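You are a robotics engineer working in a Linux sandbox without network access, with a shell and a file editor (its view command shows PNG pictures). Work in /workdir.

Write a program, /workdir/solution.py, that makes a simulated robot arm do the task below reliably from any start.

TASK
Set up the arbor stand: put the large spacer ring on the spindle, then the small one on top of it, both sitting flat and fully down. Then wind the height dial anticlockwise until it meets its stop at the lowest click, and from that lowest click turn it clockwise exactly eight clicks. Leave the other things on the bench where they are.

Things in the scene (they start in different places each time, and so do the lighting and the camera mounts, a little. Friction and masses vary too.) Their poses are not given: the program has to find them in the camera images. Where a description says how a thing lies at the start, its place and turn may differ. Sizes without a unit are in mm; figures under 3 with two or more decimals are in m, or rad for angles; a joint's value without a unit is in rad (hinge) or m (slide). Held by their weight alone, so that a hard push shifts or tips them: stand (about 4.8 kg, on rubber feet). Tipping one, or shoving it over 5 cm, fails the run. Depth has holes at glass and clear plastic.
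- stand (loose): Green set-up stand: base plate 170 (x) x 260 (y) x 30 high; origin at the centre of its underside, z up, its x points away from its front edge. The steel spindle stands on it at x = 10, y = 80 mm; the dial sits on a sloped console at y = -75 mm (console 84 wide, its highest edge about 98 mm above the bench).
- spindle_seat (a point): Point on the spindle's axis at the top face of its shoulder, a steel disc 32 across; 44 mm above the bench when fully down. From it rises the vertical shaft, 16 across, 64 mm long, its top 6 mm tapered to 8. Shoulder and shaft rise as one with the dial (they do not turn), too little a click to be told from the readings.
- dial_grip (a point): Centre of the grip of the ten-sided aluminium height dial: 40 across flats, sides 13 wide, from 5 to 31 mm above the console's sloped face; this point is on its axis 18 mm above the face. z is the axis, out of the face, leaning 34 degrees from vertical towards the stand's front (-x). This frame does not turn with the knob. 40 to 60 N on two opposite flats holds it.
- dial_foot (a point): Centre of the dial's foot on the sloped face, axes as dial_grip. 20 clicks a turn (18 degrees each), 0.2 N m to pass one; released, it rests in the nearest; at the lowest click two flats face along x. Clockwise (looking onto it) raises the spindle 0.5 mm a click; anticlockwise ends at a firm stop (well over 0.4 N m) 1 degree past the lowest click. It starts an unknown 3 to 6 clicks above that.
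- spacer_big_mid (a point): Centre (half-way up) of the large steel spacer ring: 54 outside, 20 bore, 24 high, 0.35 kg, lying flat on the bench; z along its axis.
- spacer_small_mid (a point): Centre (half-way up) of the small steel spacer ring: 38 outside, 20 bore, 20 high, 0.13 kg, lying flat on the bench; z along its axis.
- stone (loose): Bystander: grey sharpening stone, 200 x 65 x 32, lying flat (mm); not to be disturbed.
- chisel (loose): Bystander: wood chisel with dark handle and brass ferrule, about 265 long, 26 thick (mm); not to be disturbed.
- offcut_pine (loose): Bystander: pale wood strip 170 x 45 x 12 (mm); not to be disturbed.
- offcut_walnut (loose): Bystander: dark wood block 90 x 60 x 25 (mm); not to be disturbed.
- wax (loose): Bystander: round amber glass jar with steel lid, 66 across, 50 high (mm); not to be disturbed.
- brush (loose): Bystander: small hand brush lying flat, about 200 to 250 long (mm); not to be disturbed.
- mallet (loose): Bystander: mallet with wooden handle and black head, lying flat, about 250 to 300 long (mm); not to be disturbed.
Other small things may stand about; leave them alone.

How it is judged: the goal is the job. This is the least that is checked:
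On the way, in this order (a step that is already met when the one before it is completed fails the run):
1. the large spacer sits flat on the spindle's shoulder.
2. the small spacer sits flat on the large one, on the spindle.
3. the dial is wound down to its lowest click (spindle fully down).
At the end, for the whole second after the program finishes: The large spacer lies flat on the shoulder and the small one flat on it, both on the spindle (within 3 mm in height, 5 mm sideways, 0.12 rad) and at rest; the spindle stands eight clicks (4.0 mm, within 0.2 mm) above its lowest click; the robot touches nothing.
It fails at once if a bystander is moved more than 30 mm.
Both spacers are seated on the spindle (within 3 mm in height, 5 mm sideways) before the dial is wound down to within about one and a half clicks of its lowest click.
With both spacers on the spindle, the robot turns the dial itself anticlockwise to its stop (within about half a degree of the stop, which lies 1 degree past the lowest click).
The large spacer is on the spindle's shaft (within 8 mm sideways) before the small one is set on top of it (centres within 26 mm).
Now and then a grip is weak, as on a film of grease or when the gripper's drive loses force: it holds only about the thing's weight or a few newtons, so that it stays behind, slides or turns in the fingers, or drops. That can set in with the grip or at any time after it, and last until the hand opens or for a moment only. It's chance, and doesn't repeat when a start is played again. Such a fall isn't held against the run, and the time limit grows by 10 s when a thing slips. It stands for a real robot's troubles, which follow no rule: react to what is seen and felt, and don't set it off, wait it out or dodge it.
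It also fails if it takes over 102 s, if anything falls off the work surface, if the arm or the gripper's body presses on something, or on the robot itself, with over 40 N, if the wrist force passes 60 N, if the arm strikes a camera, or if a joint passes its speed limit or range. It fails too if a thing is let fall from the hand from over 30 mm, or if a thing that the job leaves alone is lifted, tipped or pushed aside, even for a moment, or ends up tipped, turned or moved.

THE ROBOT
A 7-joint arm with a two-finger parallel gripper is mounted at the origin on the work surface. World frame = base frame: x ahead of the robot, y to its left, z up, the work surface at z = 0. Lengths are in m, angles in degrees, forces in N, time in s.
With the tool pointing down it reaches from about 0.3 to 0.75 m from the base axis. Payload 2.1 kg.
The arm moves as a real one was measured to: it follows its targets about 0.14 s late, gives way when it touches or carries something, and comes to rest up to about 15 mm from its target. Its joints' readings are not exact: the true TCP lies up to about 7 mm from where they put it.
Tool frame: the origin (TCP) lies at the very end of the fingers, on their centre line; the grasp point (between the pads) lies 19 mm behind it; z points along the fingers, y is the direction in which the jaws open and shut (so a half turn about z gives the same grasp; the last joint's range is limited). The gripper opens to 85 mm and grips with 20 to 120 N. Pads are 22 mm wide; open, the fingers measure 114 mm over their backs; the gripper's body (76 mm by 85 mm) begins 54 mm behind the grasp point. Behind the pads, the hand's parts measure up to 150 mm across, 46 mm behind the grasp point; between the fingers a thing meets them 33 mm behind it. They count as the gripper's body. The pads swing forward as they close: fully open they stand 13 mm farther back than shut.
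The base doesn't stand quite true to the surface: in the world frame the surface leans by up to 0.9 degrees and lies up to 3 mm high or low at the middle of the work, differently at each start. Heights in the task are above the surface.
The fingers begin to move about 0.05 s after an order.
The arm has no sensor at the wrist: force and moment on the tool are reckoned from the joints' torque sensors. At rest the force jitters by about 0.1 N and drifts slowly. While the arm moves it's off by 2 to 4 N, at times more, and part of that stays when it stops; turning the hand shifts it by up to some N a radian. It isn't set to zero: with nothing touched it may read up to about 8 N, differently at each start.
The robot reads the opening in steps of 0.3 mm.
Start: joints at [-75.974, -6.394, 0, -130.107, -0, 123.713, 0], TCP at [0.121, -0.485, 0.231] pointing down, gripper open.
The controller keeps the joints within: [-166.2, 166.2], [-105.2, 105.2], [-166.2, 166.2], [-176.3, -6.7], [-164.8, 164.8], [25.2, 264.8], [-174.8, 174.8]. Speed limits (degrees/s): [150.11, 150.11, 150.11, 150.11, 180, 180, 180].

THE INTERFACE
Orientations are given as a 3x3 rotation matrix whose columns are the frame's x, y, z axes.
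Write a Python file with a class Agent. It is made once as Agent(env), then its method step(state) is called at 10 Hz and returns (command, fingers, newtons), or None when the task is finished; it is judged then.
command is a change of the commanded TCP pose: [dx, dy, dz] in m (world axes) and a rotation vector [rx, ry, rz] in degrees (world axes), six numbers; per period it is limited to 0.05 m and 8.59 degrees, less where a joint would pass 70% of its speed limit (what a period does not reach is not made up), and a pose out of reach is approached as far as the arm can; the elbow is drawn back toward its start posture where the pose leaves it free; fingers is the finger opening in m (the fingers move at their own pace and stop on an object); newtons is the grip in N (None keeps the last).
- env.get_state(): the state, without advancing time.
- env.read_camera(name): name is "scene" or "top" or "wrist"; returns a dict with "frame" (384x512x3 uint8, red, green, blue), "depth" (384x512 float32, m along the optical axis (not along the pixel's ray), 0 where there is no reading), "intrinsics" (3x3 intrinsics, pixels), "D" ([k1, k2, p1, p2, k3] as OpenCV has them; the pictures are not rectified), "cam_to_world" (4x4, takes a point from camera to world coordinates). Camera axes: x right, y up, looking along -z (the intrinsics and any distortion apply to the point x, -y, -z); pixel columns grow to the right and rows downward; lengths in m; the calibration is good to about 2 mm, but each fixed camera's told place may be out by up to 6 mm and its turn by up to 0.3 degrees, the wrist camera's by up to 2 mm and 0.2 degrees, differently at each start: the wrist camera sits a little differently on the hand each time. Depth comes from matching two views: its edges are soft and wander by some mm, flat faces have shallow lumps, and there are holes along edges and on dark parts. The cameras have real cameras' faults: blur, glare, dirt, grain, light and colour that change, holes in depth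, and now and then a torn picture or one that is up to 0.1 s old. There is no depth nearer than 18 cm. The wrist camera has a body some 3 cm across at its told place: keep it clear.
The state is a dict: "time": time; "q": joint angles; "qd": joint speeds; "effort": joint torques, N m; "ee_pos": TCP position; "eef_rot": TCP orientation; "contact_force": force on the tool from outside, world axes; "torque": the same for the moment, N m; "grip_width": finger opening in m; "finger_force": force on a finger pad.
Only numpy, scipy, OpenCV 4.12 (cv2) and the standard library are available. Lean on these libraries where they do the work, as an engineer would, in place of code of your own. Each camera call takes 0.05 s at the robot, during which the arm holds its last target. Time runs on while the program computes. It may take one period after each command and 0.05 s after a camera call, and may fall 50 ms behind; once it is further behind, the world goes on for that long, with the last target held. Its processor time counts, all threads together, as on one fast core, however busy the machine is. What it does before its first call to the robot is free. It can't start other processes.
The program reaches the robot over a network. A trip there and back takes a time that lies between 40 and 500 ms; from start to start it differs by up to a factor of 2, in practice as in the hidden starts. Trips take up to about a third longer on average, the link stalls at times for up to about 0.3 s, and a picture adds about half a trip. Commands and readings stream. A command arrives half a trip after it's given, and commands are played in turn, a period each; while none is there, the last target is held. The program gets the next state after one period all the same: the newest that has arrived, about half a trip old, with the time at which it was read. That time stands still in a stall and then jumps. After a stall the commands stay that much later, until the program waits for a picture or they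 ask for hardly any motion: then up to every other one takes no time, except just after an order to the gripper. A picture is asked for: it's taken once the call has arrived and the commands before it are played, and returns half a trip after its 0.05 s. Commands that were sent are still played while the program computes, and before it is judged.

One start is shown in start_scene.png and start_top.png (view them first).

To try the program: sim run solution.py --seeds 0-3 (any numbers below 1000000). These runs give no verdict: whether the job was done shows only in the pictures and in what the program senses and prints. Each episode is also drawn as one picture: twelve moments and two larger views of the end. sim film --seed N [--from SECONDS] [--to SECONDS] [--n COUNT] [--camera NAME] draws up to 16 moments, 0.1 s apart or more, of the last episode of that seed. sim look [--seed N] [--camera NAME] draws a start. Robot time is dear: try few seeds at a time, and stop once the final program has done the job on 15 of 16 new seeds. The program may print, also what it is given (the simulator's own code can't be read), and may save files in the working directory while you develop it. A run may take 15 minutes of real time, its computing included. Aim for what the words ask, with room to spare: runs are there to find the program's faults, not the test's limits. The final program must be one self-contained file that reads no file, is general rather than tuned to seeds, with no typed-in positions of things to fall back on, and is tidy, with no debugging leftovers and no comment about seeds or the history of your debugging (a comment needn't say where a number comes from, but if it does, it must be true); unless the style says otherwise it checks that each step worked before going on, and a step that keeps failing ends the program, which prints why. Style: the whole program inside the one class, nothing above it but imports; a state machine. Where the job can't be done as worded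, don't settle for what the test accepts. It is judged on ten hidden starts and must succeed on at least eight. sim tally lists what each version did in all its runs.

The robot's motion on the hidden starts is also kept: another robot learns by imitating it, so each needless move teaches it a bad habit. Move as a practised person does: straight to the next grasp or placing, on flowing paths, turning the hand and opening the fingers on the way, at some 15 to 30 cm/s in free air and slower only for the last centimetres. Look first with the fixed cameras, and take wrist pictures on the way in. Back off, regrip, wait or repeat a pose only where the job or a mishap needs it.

View /workdir/start_scene.png

View /workdir/start_top.png

```bash
cd /workdir; ls -la; sim --help; sim run --help; sim look --help; sim film --help; nproc; python3 -V; pip list 2>/dev/null
```

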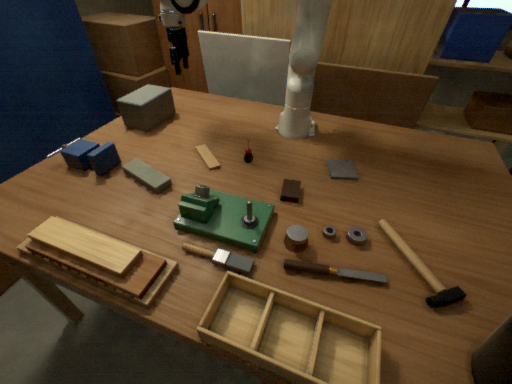

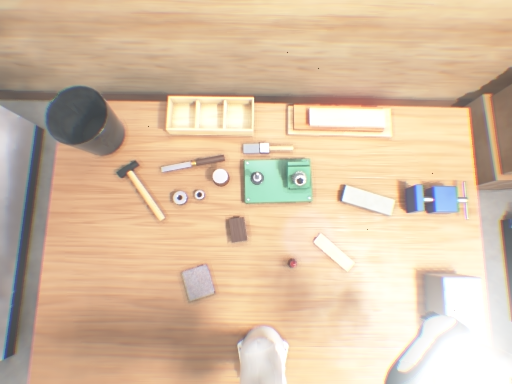

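```text
total 472
drwxr-xr-x  3 agent agent   4096 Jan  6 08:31 .
drwxr-xr-x 23 root  root    4096 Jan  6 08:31 ..
drwxr-xr-x  2 agent agent   4096 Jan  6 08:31 pics
-rw-r--r--  1 agent agent 285689 Jan  1  1970 start_scene.png
-rw-r--r--  1 agent agent 181822 Jan  1  1970 start_top.png
usage: sim [-h] {run,look,film,tally} ...

positional arguments:
  {run,look,film,tally}

options:
  -h, --help            show this help message and exit
usage: sim run [-h] [--seeds SEEDS] [--film] program

positional arguments:
  program

options:
  -h, --help     show this help message and exit
  --seeds SEEDS
  --film
usage: sim look [-h] [--seed SEED] [--camera CAMERA]

options:
  -h, --help       show this help message and exit
  --seed SEED
  --camera CAMERA
usage: sim film [-h] [--seed SEED] [--from START] [--to STOP] [--n N]
                [--camera CAMERA]

options:
  -h, --help       show this help message and exit
  --seed SEED
  --from START
  --to STOP
  --n N
  --camera CAMERA
4
Python 3.13.15
```

```bash
cd /workdir; mkdir -p data; cat > cap.py <<'E'
import numpy as np, pickle, os, time
class Agent:
    def __init__(s, env):
        s.env=env
    def step(s, st):
        d={'state':st}
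        for c in ['top','scene','wrist']:
            d[c]=s.env.read_camera(c)
            print(c, s.env.get_state()['time'])
        n=len(os.listdir('data'))
        pickle.dump(d,open('data/c%02d_%d.pkl'%(n,os.getpid()),'wb'))
        print(n,st)
        for c in ['top','scene','wrist']:
            print(c,d[c]['intrinsics'],d[c]['D'],d[c]['cam_to_world'], d[c].keys())
        return None
E
time sim run cap.py --seeds 0-1; ls data pics; python3 -c "import cv2,scipy,numpy;print(cv2.__version__);import matplotlib"
```

```text
seed 0: ran (1.8 s)
  peaks (forces smoothed over 0.04 s; joint_speed as a share of its limit): {'wrist_N': 0.05, 'joint_speed': 0.0}
  printed:
    top 0.1333
    scene 0.2917
    wrist 0.4583
    0 {'time': 0.0, 'q': array([-7.59749862e+01, -6.43162645e+00,  2.30341064e-03, -1.30121977e+02,
           -1.06610270e-05,  1.23702066e+02,  1.46602675e-03]), 'qd': array([-0.10407563, -0.02600859, -0.07766098, -0.00641676,  0.05544013,
            0.1707902 ,  0.03716073]), 'effort': array([ -1.66097786, -29.24100783,  -1.69819511,  26.169977  ,
             0.40718352,   3.54812751,   0.15027811]), 'ee_pos': array([ 0.12116981, -0.48500292,  0.23150808]), 'eef_rot': array([[ 2.42359508e-01, -9.70186511e-01,  4.50415664e-05],
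           [-9.70186491e-01, -2.42359512e-01, -1.99503803e-04],
           [ 2.04472151e-04,  4.65292441e-06, -9.99999979e-01]]), 'contact_force': array([ 2.22758933,  2.95991479, -4.87355684]), 'torque': array([ 0.50461853, -0.14610192,  0.14002229]), 'finger_force': 0.0, 'grip_width': 0.08534399999999999}
    top [[314.256   0.    257.388]
     [  0.    313.776 194.5  ]
     [  0.      0.      1.   ]] [-0.05363  0.0599   0.00045  0.00134 -0.0205 ] [[-0.00729837  0.98352463 -0.18062677  0.36117807]
     [-0.99995178 -0.00836506 -0.00514445  0.00348218]
     [-0.00657065  0.18058051  0.98353826  1.20585464]
     [ 0.          0.          0.          1.        ]] dict_keys(['frame', 'depth', 'intrinsics', 'D', 'cam_to_world'])
    scene [[263.04   0.   255.5 ]
     [  0.   263.04 191.5 ]
     [  0.     0.     1.  ]] [-0.0076  0.0103  0.      0.      0.    ] [[-0.34988254 -0.65384981  0.67086708  1.09219906]
     [ 0.93666709 -0.25594084  0.23905867  0.21610052]
     [ 0.01539382  0.71202157  0.70198883  0.63854161]
     [ 0.          0.          0.          1.        ]] dict_keys(['frame', 'depth', 'intrinsics', 'D', 'cam_to_world'])
    wrist [[348.056   0.    253.604]
     [  0.    347.136 194.412]
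     [  0.      0.      1.   ]] [-5.113e-02  5.475e-02 -3.000e-05  4.200e-04 -1.768e-02] [[ 9.70121463e-01 -2.32528341e-01 -6.92453379e-02  8.91450147e-02]
     [ 2.42619584e-01  9.29429471e-01  2.78022653e-01 -4.17693753e-01]
     [-2.89488670e-04 -2.86516018e-01  9.58075408e-01  3.73889750e-01]
     [ 0.00000000e+00  0.00000000e+00  0.00000000e+00  1.00000000e+00]] dict_keys(['frame', 'depth', 'intrinsics', 'D', 'cam_to_world'])
seed 1: ran (2.0 s)
  peaks (forces smoothed over 0.04 s; joint_speed as a share of its limit): {'wrist_N': 0.05, 'joint_speed': 0.0}
  printed:
    top 0.175
    scene 0.4083
    wrist 0.6417
    1 {'time': 0.0, 'q': array([-7.59740510e+01, -6.43085246e+00,  1.74085296e-04, -1.30122859e+02,
            2.53881363e-04,  1.23704673e+02, -3.91998205e-04]), 'qd': array([-0.08188426, -0.00954531,  0.11097445,  0.06396682,  0.0632811 ,
            0.05115725,  0.01344277]), 'effort': array([  0.70368166, -27.54520649,   0.70611131,  22.56796353,
             0.73321715,   2.13833504,   0.02778174]), 'ee_pos': array([ 0.12116223, -0.48500981,  0.23149836]), 'eef_rot': array([[ 2.42368489e-01, -9.70184267e-01,  5.68289015e-05],
           [-9.70184244e-01, -2.42368496e-01, -2.13680995e-04],
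           [ 2.21083475e-04, -3.34496501e-06, -9.99999976e-01]]), 'contact_force': array([ 0.07567965, -3.76399306, -1.28213457]), 'torque': array([ 0.01172465, -0.01739408,  0.02555848]), 'finger_force': 0.0, 'grip_width': 0.08534399999999999}
    top [[314.256   0.    257.388]
     [  0.    313.776 194.5  ]
     [  0.      0.      1.   ]] [-0.05363  0.0599   0.00045  0.00134 -0.0205 ] [[-1.98796369e-02  9.84029570e-01 -1.76891506e-01  3.58587810e-01]
     [-9.99796412e-01 -2.01772393e-02  1.16396098e-04  2.51304153e-02]
     [-3.45464504e-03  1.76857806e-01  9.84230350e-01  1.22676236e+00]
     [ 0.00000000e+00  0.00000000e+00  0.00000000e+00  1.00000000e+00]] dict_keys(['frame', 'depth', 'intrinsics', 'D', 'cam_to_world'])
    scene [[263.04   0.   255.5 ]
     [  0.   263.04 191.5 ]
     [  0.     0.     1.  ]] [-0.0076  0.0103  0.      0.      0.    ] [[-0.29937277 -0.64189602  0.70593587  1.10217331]
     [ 0.95408156 -0.20931181  0.21428238  0.20049723]
     [ 0.01021371  0.7376707   0.67508341  0.58901475]
     [ 0.          0.          0.          1.        ]] dict_keys(['frame', 'depth', 'intrinsics', 'D', 'cam_to_world'])
    wrist [[348.056   0.    253.604]
     [  0.    347.136 194.412]
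     [  0.      0.      1.   ]] [-5.113e-02  5.475e-02 -3.000e-05  4.200e-04 -1.768e-02] [[ 9.70124863e-01 -2.32514552e-01 -6.92440144e-02  8.91388797e-02]
     [ 2.42605993e-01  9.29431602e-01  2.78027390e-01 -4.17695553e-01]
     [-2.87838781e-04 -2.86520296e-01  9.58074129e-01  3.73889824e-01]
     [ 0.00000000e+00  0.00000000e+00  0.00000000e+00  1.00000000e+00]] dict_keys(['frame', 'depth', 'intrinsics', 'D', 'cam_to_world'])
2 run
data:
c00_890.pkl
c01_891.pkl

pics:
4.12.0

real	0m22.321s
user	0m0.076s
sys	0m0.089s
Traceback (most recent call last):
  File "<string>", line 1, in <module>
    import cv2,scipy,numpy;print(cv2.__version__);import matplotlib
                                                  ^^^^^^^^^^^^^^^^^
ModuleNotFoundError: No module named 'matplotlib'
```

```bash
cd /workdir; sim run cap.py --seeds 2-9 | grep -E "seed|scene 0"; ls data; cat > view.py <<'E'
import pickle,glob,cv2,numpy as np
fs=sorted(glob.glob('data/c*.pkl'))
for c in ['top','scene']:
    ims=[pickle.load(open(f,'rb'))[c]['frame'][...,::-1] for f in fs[:9]]
    cv2.imwrite('pics/all_%s.png'%c,np.vstack([np.hstack(ims[i:i+3]) for i in (0,3,6)]))
E
python3 view.py
```

View /workdir/pics/all_top.png

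View /workdir/pics/all_scene.png

```text
seed 2: ran (1.91 s)
    scene 0.3583
seed 3: ran (2.03 s)
    scene 0.4167
seed 4: ran (1.94 s)
    scene 0.375
seed 5: ran (1.91 s)
    scene 0.3583
seed 6: ran (1.8 s)
    scene 0.3
seed 7: ran (2.11 s)
    scene 0.4667
seed 8: ran (1.86 s)
    scene 0.3333
seed 9: ran (1.89 s)
    scene 0.3417
c00_890.pkl
c01_891.pkl
c02_1285.pkl
c03_1282.pkl
c04_1281.pkl
c05_1280.pkl
c06_1957.pkl
c07_1952.pkl
c08_1955.pkl
c09_1961.pkl
```

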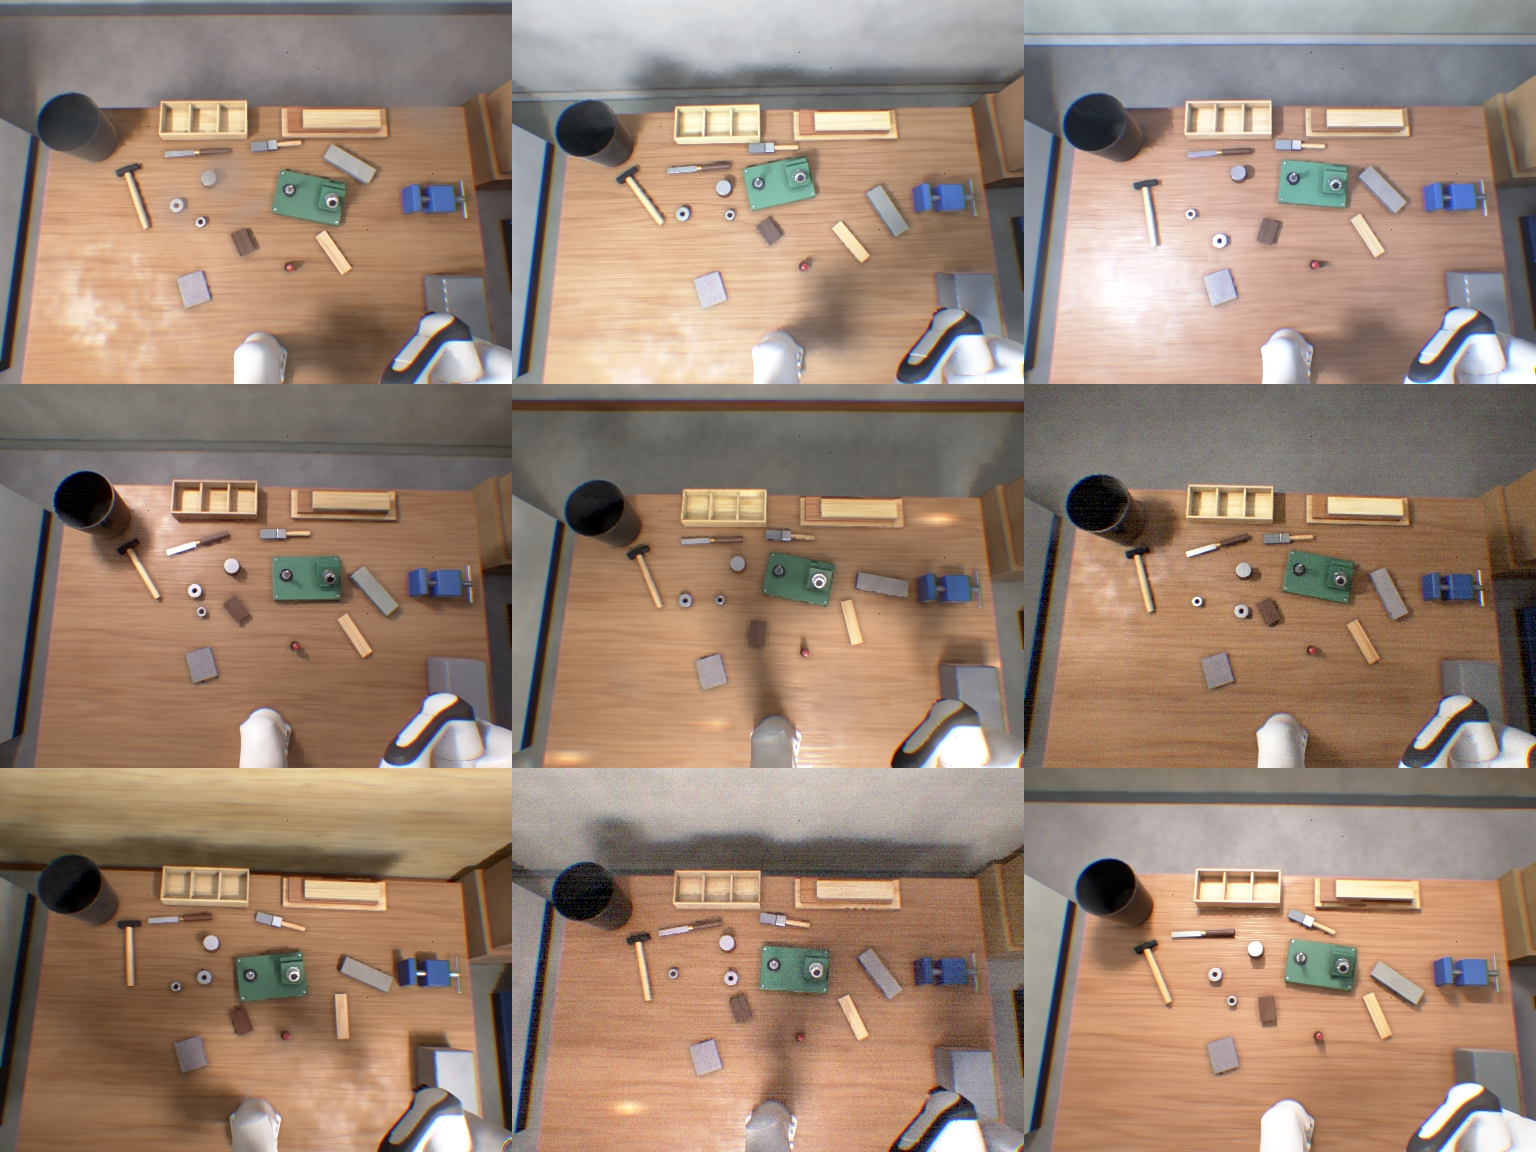

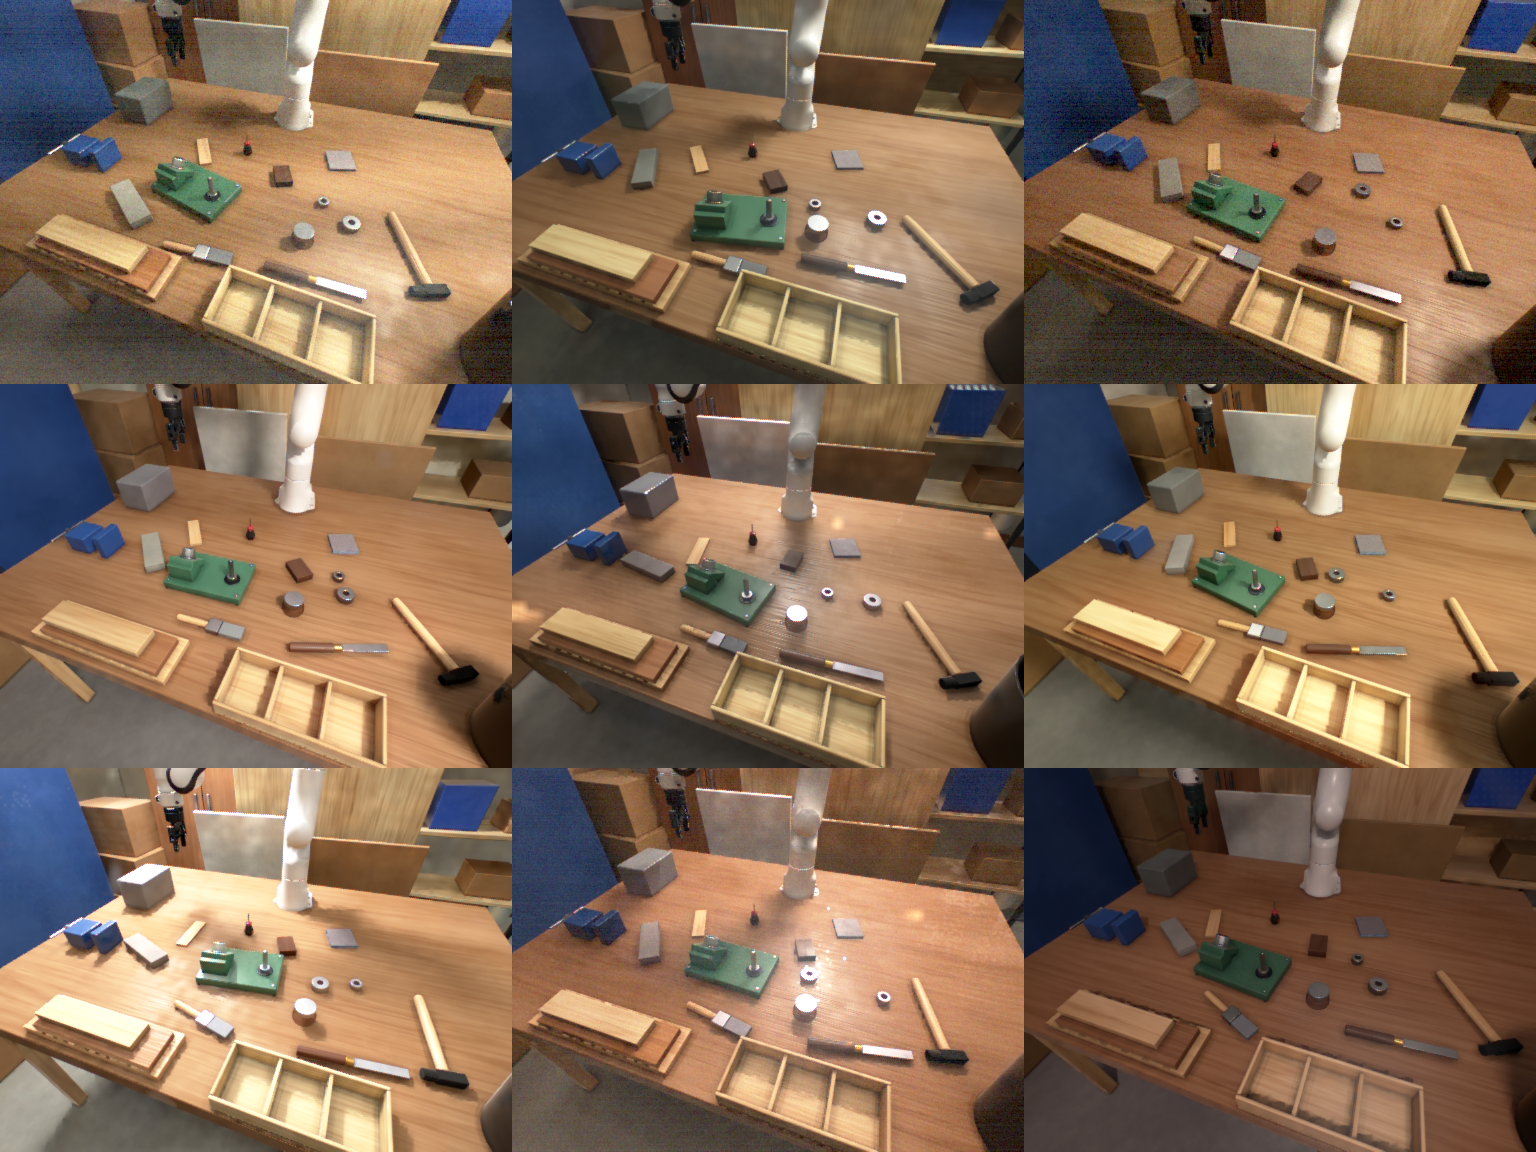

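```bash
cd /workdir; cat > util.py <<'E'
import pickle,glob,cv2,numpy as np
def rays(c):
    h,w=c['depth'].shape
    uv=np.stack(np.meshgrid(np.arange(w),np.arange(h)),-1).reshape(-1,1,2).astype(np.float32)
    n=cv2.undistortPoints(uv,np.array(c['intrinsics']),np.array(c['D'])).reshape(h,w,2)
    return np.dstack([n[...,0],-n[...,1],-np.ones((h,w))])
def cloud(c):
    T=np.array(c['cam_to_world'])
    return (rays(c)*c['depth'][...,None])@T[:3,:3].T+T[:3,3]
def proj(c,P):
    T=np.array(c['cam_to_world']); p=(P.reshape(-1,3)-T[:3,3])@T[:3,:3]*[1,-1,-1]
    return cv2.projectPoints(p,np.zeros(3),np.zeros(3),np.array(c['intrinsics']),np.array(c['D']))[0].reshape(P.shape[:-1]+(2,))
def hm(z,valid,lo=-.01,hi=.06):
    im=cv2.applyColorMap(np.clip((z-lo)/(hi-lo)*255,0,255).astype(np.uint8),cv2.COLORMAP_TURBO); im[~valid]=0; return im
E
cat > v2.py <<'E'
from util import *
fs=sorted(glob.glob('data/c*.pkl'))
rows=[]
for i in (0,2,7):
    d=pickle.load(open(fs[i],'rb'))
    r=[]
    for n,(x0,y0) in (('top',(140,130)),('scene',(170,140))):
        c=d[n];P=cloud(c)
        s=np.s_[y0:y0+135,x0:x0+230]
        r.append(np.vstack([cv2.resize(a[s],None,fx=3,fy=3,interpolation=cv2.INTER_NEAREST) for a in (c['frame'][...,::-1],hm(P[...,2],c['depth']>0))]))
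    cv2.imwrite('pics/d%d.png'%i,np.hstack(r))
E
python3 v2.py
```

View /workdir/pics/d0.png

View /workdir/pics/d7.png

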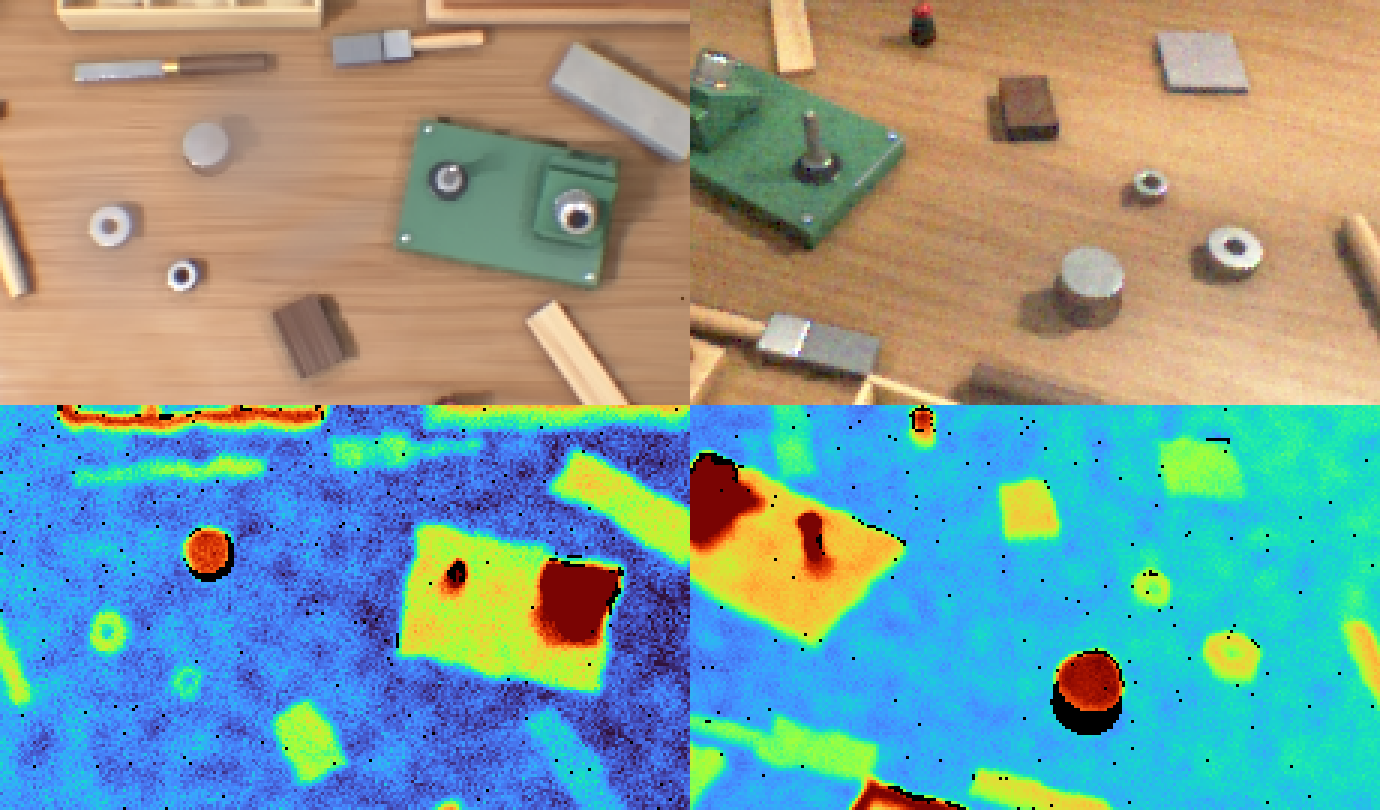

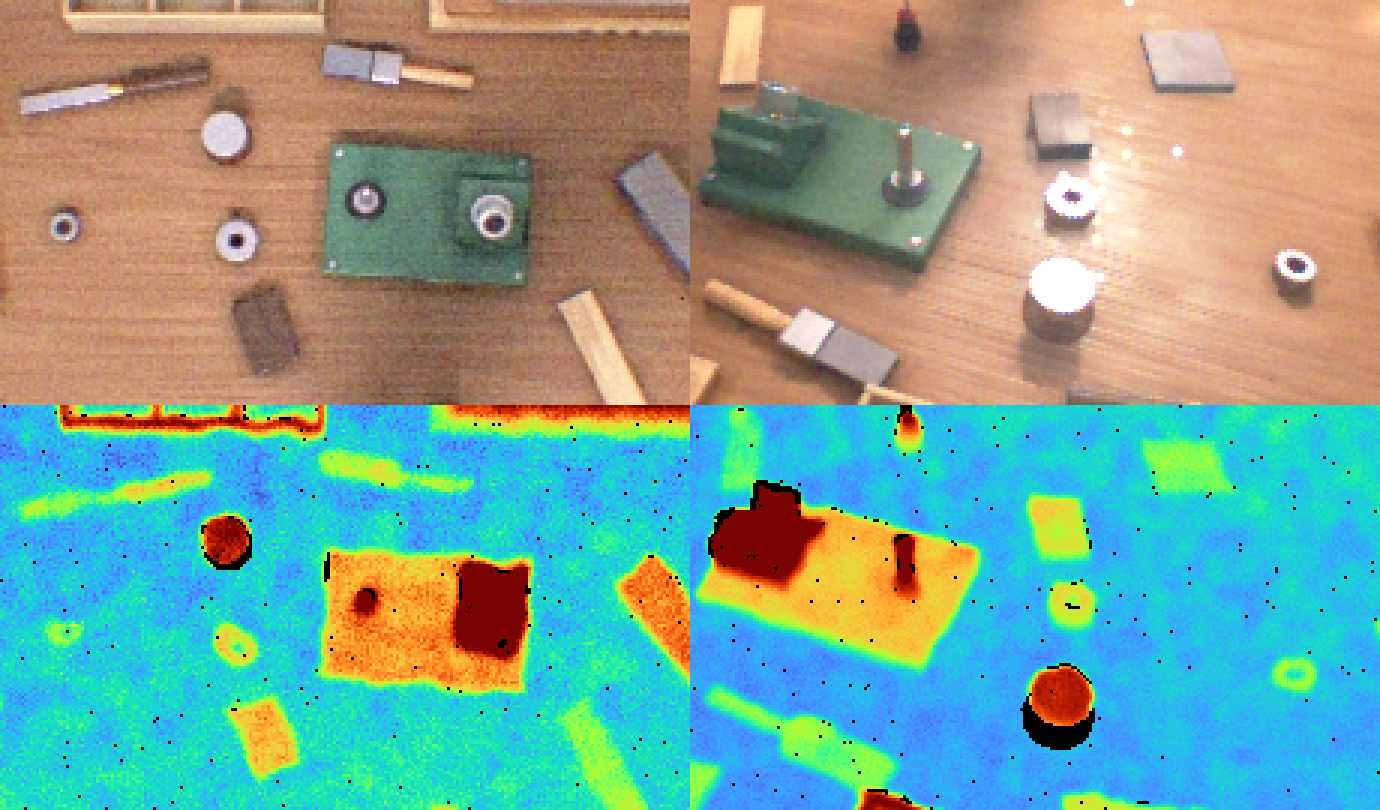

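```bash
cd /workdir; cat > coarse.py <<'E'
from util import *
import time
def prep(c):
    P=cloud(c); ok=c['depth']>0
    q=P[::4,::4][ok[::4,::4]]
    q=q[(q[:,0]>.2)&(q[:,0]<.75)&(abs(q[:,1])<.5)&(abs(q[:,2])<.04)]
    A=np.c_[q[:,:2],np.ones(len(q))]; co=np.array([0,0,np.median(q[:,2])])
    for t in (.012,.007,.005,.004):
        m=abs(q[:,2]-A@co)<t; co=np.linalg.lstsq(A[m],q[m,2],rcond=None)[0]
    H=P[...,2]-P[...,:2]@co[:2]-co[2]
    return P,ok,H,co
def stand(c):
    P,ok,H,co=prep(c)
    f=cv2.GaussianBlur(c['frame'],(3,3),0).astype(np.float32)
    g=(f[...,1]>1.12*f[...,0])&(f[...,1]>.98*f[...,2])&ok&(H>.012)&(H<.13)
    n,l,s,_=cv2.connectedComponentsWithStats(cv2.morphologyEx(g.astype(np.uint8),cv2.MORPH_OPEN,np.ones((3,3))))
    m=l==1+np.argmax(s[1:,4])
    (cx,cy),(w,h),a=cv2.minAreaRect(P[m&(H<.04)][:,:2].astype(np.float32))
    if w>h: a+=90;w,h=h,w
    a=(a+90)%180-90
    return np.round([cx,cy,w,h,a],4),co
if __name__=='__main__':
  rows=[]
  for f in sorted(glob.glob('data/c*.pkl')):
    d=pickle.load(open(f,'rb'))
    print(stand(d['top']),stand(d['scene']))
E
python3 coarse.py
```

```text
(array([  0.5676,  -0.1882,   0.1716,   0.259 , -11.8222]), array([-0.00071909,  0.01063979,  0.00025647])) (array([  0.5564,  -0.179 ,   0.1813,   0.2512, -14.1773]), array([-0.00439394,  0.01162711,  0.00879645]))
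(array([ 0.6242, -0.0127,  0.1718,  0.2585, 11.2386]), array([-0.01305579,  0.00380587,  0.01315844])) (array([ 0.6315, -0.0201,  0.1752,  0.2569, 10.9408]), array([-0.01246906,  0.00198997,  0.00479904]))
(array([ 0.613 , -0.1118,  0.1728,  0.2606, -5.7962]), array([-6.27391948e-05,  1.35903854e-02, -2.78737175e-03])) (array([ 0.6156, -0.1079,  0.1787,  0.2549, -4.1499]), array([-0.00235159,  0.01148608,  0.00442884]))
(array([ 0.5628, -0.1525,  0.1662,  0.2548,  2.0681]), array([0.01492068, 0.00107275, 0.00145439])) (array([ 0.5629, -0.149 ,  0.1826,  0.2661,  1.1396]), array([ 0.01638283,  0.00275415, -0.01106252]))
(array([  0.5819,  -0.0816,   0.1688,   0.2562, -11.0429]), array([-0.00982076, -0.00264216,  0.00998016])) (array([  0.5875,  -0.077 ,   0.1665,   0.2509, -10.2407]), array([-0.01250914, -0.00132485,  0.01323156]))
(array([ 0.5952, -0.1348,  0.1695,  0.2587, -9.8104]), array([ 0.00542866,  0.01082397, -0.0024475 ])) (array([  0.5839,  -0.1258,   0.1808,   0.26  , -10.6165]), array([ 0.00244507,  0.01563267, -0.00487056]))
(array([ 0.5253, -0.0501,  0.1681,  0.2553,  7.1033]), array([-0.00501294, -0.00097103,  0.00546877])) (array([ 0.5239, -0.0389,  0.1822,  0.2374,  7.0682]), array([-0.00273337, -0.00494357, -0.00056026]))
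(array([ 0.5572, -0.0854,  0.1665,  0.2512, -2.8621]), array([-0.01192872, -0.00208106,  0.01640417])) (array([ 0.5695, -0.0811,  0.1663,  0.2522, -4.4933]), array([-0.00862989,  0.00295229,  0.01111741]))
(array([ 0.5713, -0.1161,  0.1657,  0.2552, -7.1258]), array([ 0.01079866,  0.01128006, -0.00384346])) (array([ 0.5683, -0.1057,  0.1781,  0.2527, -6.7365]), array([0.00378278, 0.01301779, 0.00104167]))
(array([ 0.6582, -0.1603,  0.1705,  0.2565,  7.278 ]), array([-0.00898682, -0.00526806,  0.00699245])) (array([ 0.6496, -0.1562,  0.1695,  0.2555,  7.3887]), array([-0.00832497, -0.00113838,  0.00590991]))
```

```bash
cd /workdir; cat > coarse2.py <<'E'
from coarse import *
S=.003
gx,gy=np.meshgrid(np.arange(.22,.80,S),np.arange(-.55,.55,S),indexing='ij')
def maps(c):
    P,ok,H,co=prep(c)
    w=ok.astype(np.float32); H=np.where(ok,H,0).astype(np.float32)
    Hf=cv2.blur(H,(5,5))/np.maximum(cv2.blur(w,(5,5)),1e-3); H=np.where(ok,H,Hf)
    uv=proj(c,np.dstack([gx,gy,gx*co[0]+gy*co[1]+co[2]+.022])).astype(np.float32)
    h=cv2.remap(H,uv,None,cv2.INTER_LINEAR)
    f=cv2.remap(c['frame'],uv,None,cv2.INTER_LINEAR).astype(np.float32)
    warm=(f[...,0]-f[...,2])/(f[...,0]+f[...,2]+20)
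    return h,warm,f
def cost(h,warm,R,Z):
    k=int((R+.012)/S); r=np.hypot(*np.mgrid[-k:k+1,-k:k+1])*S
    ring=((r<R)&(r>.010)).astype(np.float32)
    T=cv2.GaussianBlur(ring*Z,(0,0),.0035/S); W=(r<R+.012).astype(np.float32)
    hc=np.clip(h,-.005,.05)
    ssd=cv2.filter2D(hc*hc,-1,W)-2*cv2.filter2D(hc,-1,T*W)+(T*T*W).sum()
    c=ssd/(T*T*W).sum()
    out=W*(r>R+.003)
    grey=cv2.filter2D(warm,-1,out/out.sum()-ring/ring.sum())
    return c,grey
for f in sorted(glob.glob('data/c*.pkl')):
    d=pickle.load(open(f,'rb'))
    t=time.time()
    M=[maps(d[n]) for n in('top','scene')]
    for R,Z in((.027,.024),(.019,.020)):
        C=[cost(h,w,R,Z) for h,w,_ in M]
        cs=[c-2*np.clip(g,-.1,.12) for c,g in C]
        tot=cs[0]+cv2.erode(cs[1],cv2.getStructuringElement(cv2.MORPH_ELLIPSE,(13,13)))
        s=''
        for j in range(3):
            i=np.unravel_index(np.argmin(tot),tot.shape)
            s+=' | %.3f %.3f tot %.2f (top %.2f g %.2f)'%(gx[i],gy[i],tot[i],C[0][0][i],C[0][1][i])
            tot[np.hypot(gx-gx[i],gy-gy[i])<.04]=9
        print(f[5:8],R,s)
print(time.time()-t)
E
python3 coarse2.py
```

```text
c00 0.027  | 0.538 0.320 tot -0.25 (top 0.11 g 0.12) | 0.478 0.218 tot 0.24 (top 0.46 g 0.12) | 0.772 0.011 tot 0.29 (top 0.38 g 0.14)
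c00 0.019  | 0.475 0.221 tot 0.31 (top 0.16 g 0.20) | 0.307 -0.301 tot 0.76 (top 0.45 g 0.07) | 0.745 0.356 tot 0.82 (top 0.66 g 0.12)
c01 0.027  | 0.505 0.362 tot -0.26 (top 0.08 g 0.21) | 0.259 0.236 tot 0.53 (top 0.40 g 0.09) | 0.349 -0.307 tot 0.56 (top 0.36 g 0.05)
c01 0.019  | 0.502 0.182 tot 0.08 (top 0.26 g 0.16) | 0.442 -0.238 tot 0.85 (top 0.56 g 0.05) | 0.676 0.404 tot 1.05 (top 0.71 g 0.10)
c02 0.027  | 0.394 0.248 tot -0.16 (top 0.08 g 0.10) | 0.271 0.236 tot 0.43 (top 0.34 g 0.06) | 0.769 -0.046 tot 0.47 (top 0.33 g 0.13)
c02 0.019  | 0.499 0.362 tot 0.01 (top 0.25 g 0.11) | 0.355 -0.340 tot 0.73 (top 0.53 g 0.05) | 0.733 0.362 tot 0.85 (top 0.56 g 0.10)
c03 0.027  | 0.502 0.275 tot -0.21 (top 0.11 g 0.22) | 0.739 -0.004 tot 0.10 (top 0.31 g 0.13) | 0.730 -0.043 tot 0.43 (top 0.48 g 0.14)
c03 0.019  | 0.421 0.245 tot 0.05 (top 0.20 g 0.16) | 0.658 0.383 tot 0.72 (top 0.55 g 0.07) | 0.298 -0.364 tot 0.82 (top 0.50 g 0.07)
c04 0.027  | 0.490 0.356 tot -0.21 (top 0.08 g 0.23) | 0.754 -0.031 tot 0.32 (top 0.48 g 0.16) | 0.490 0.221 tot 0.40 (top 0.44 g 0.11)
c04 0.019  | 0.493 0.221 tot -0.02 (top 0.15 g 0.19) | 0.274 0.224 tot 0.82 (top 0.52 g 0.11) | 0.733 0.371 tot 0.84 (top 0.50 g 0.09)
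c05 0.027  | 0.451 0.161 tot -0.22 (top 0.10 g 0.21) | 0.742 0.059 tot 0.20 (top 0.36 g 0.17) | 0.751 -0.001 tot 0.23 (top 0.42 g 0.12)
c05 0.019  | 0.484 0.335 tot 0.10 (top 0.21 g 0.21) | 0.676 0.368 tot 0.78 (top 0.64 g 0.13) | 0.280 0.227 tot 0.83 (top 0.62 g 0.13)
c06 0.027  | 0.511 0.206 tot -0.21 (top 0.09 g 0.23) | 0.757 -0.013 tot 0.13 (top 0.28 g 0.18) | 0.742 -0.073 tot 0.16 (top 0.31 g 0.15)
c06 0.019  | 0.478 0.311 tot 0.00 (top 0.15 g 0.23) | 0.451 -0.316 tot 0.63 (top 0.47 g 0.05) | 0.733 0.416 tot 0.71 (top 0.50 g 0.15)
c07 0.027  | 0.517 0.158 tot -0.01 (top 0.16 g 0.19) | 0.751 -0.028 tot 0.26 (top 0.45 g 0.14) | 0.532 0.380 tot 0.39 (top 0.53 g 0.13)
c07 0.019  | 0.532 0.380 tot 0.09 (top 0.36 g 0.17) | 0.319 -0.334 tot 0.92 (top 0.57 g 0.07) | 0.277 0.227 tot 0.97 (top 0.66 g 0.10)
c08 0.027  | 0.520 0.290 tot -0.21 (top 0.10 g 0.20) | 0.745 -0.061 tot 0.31 (top 0.39 g 0.18) | 0.766 -0.010 tot 0.31 (top 0.35 g 0.15)
c08 0.019  | 0.424 0.218 tot 0.08 (top 0.21 g 0.18) | 0.673 0.458 tot 0.75 (top 0.50 g 0.10) | 0.274 0.227 tot 0.99 (top 0.74 g 0.08)
c09 0.027  | 0.514 0.251 tot -0.08 (top 0.21 g 0.13) | 0.730 0.101 tot 0.16 (top 0.35 g 0.13) | 0.490 0.377 tot 0.40 (top 0.47 g 0.10)
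c09 0.019  | 0.490 0.377 tot -0.09 (top 0.14 g 0.13) | 0.319 -0.298 tot 0.74 (top 0.41 g 0.07) | 0.421 -0.214 tot 0.75 (top 0.62 g 0.08)
0.6390986442565918
```

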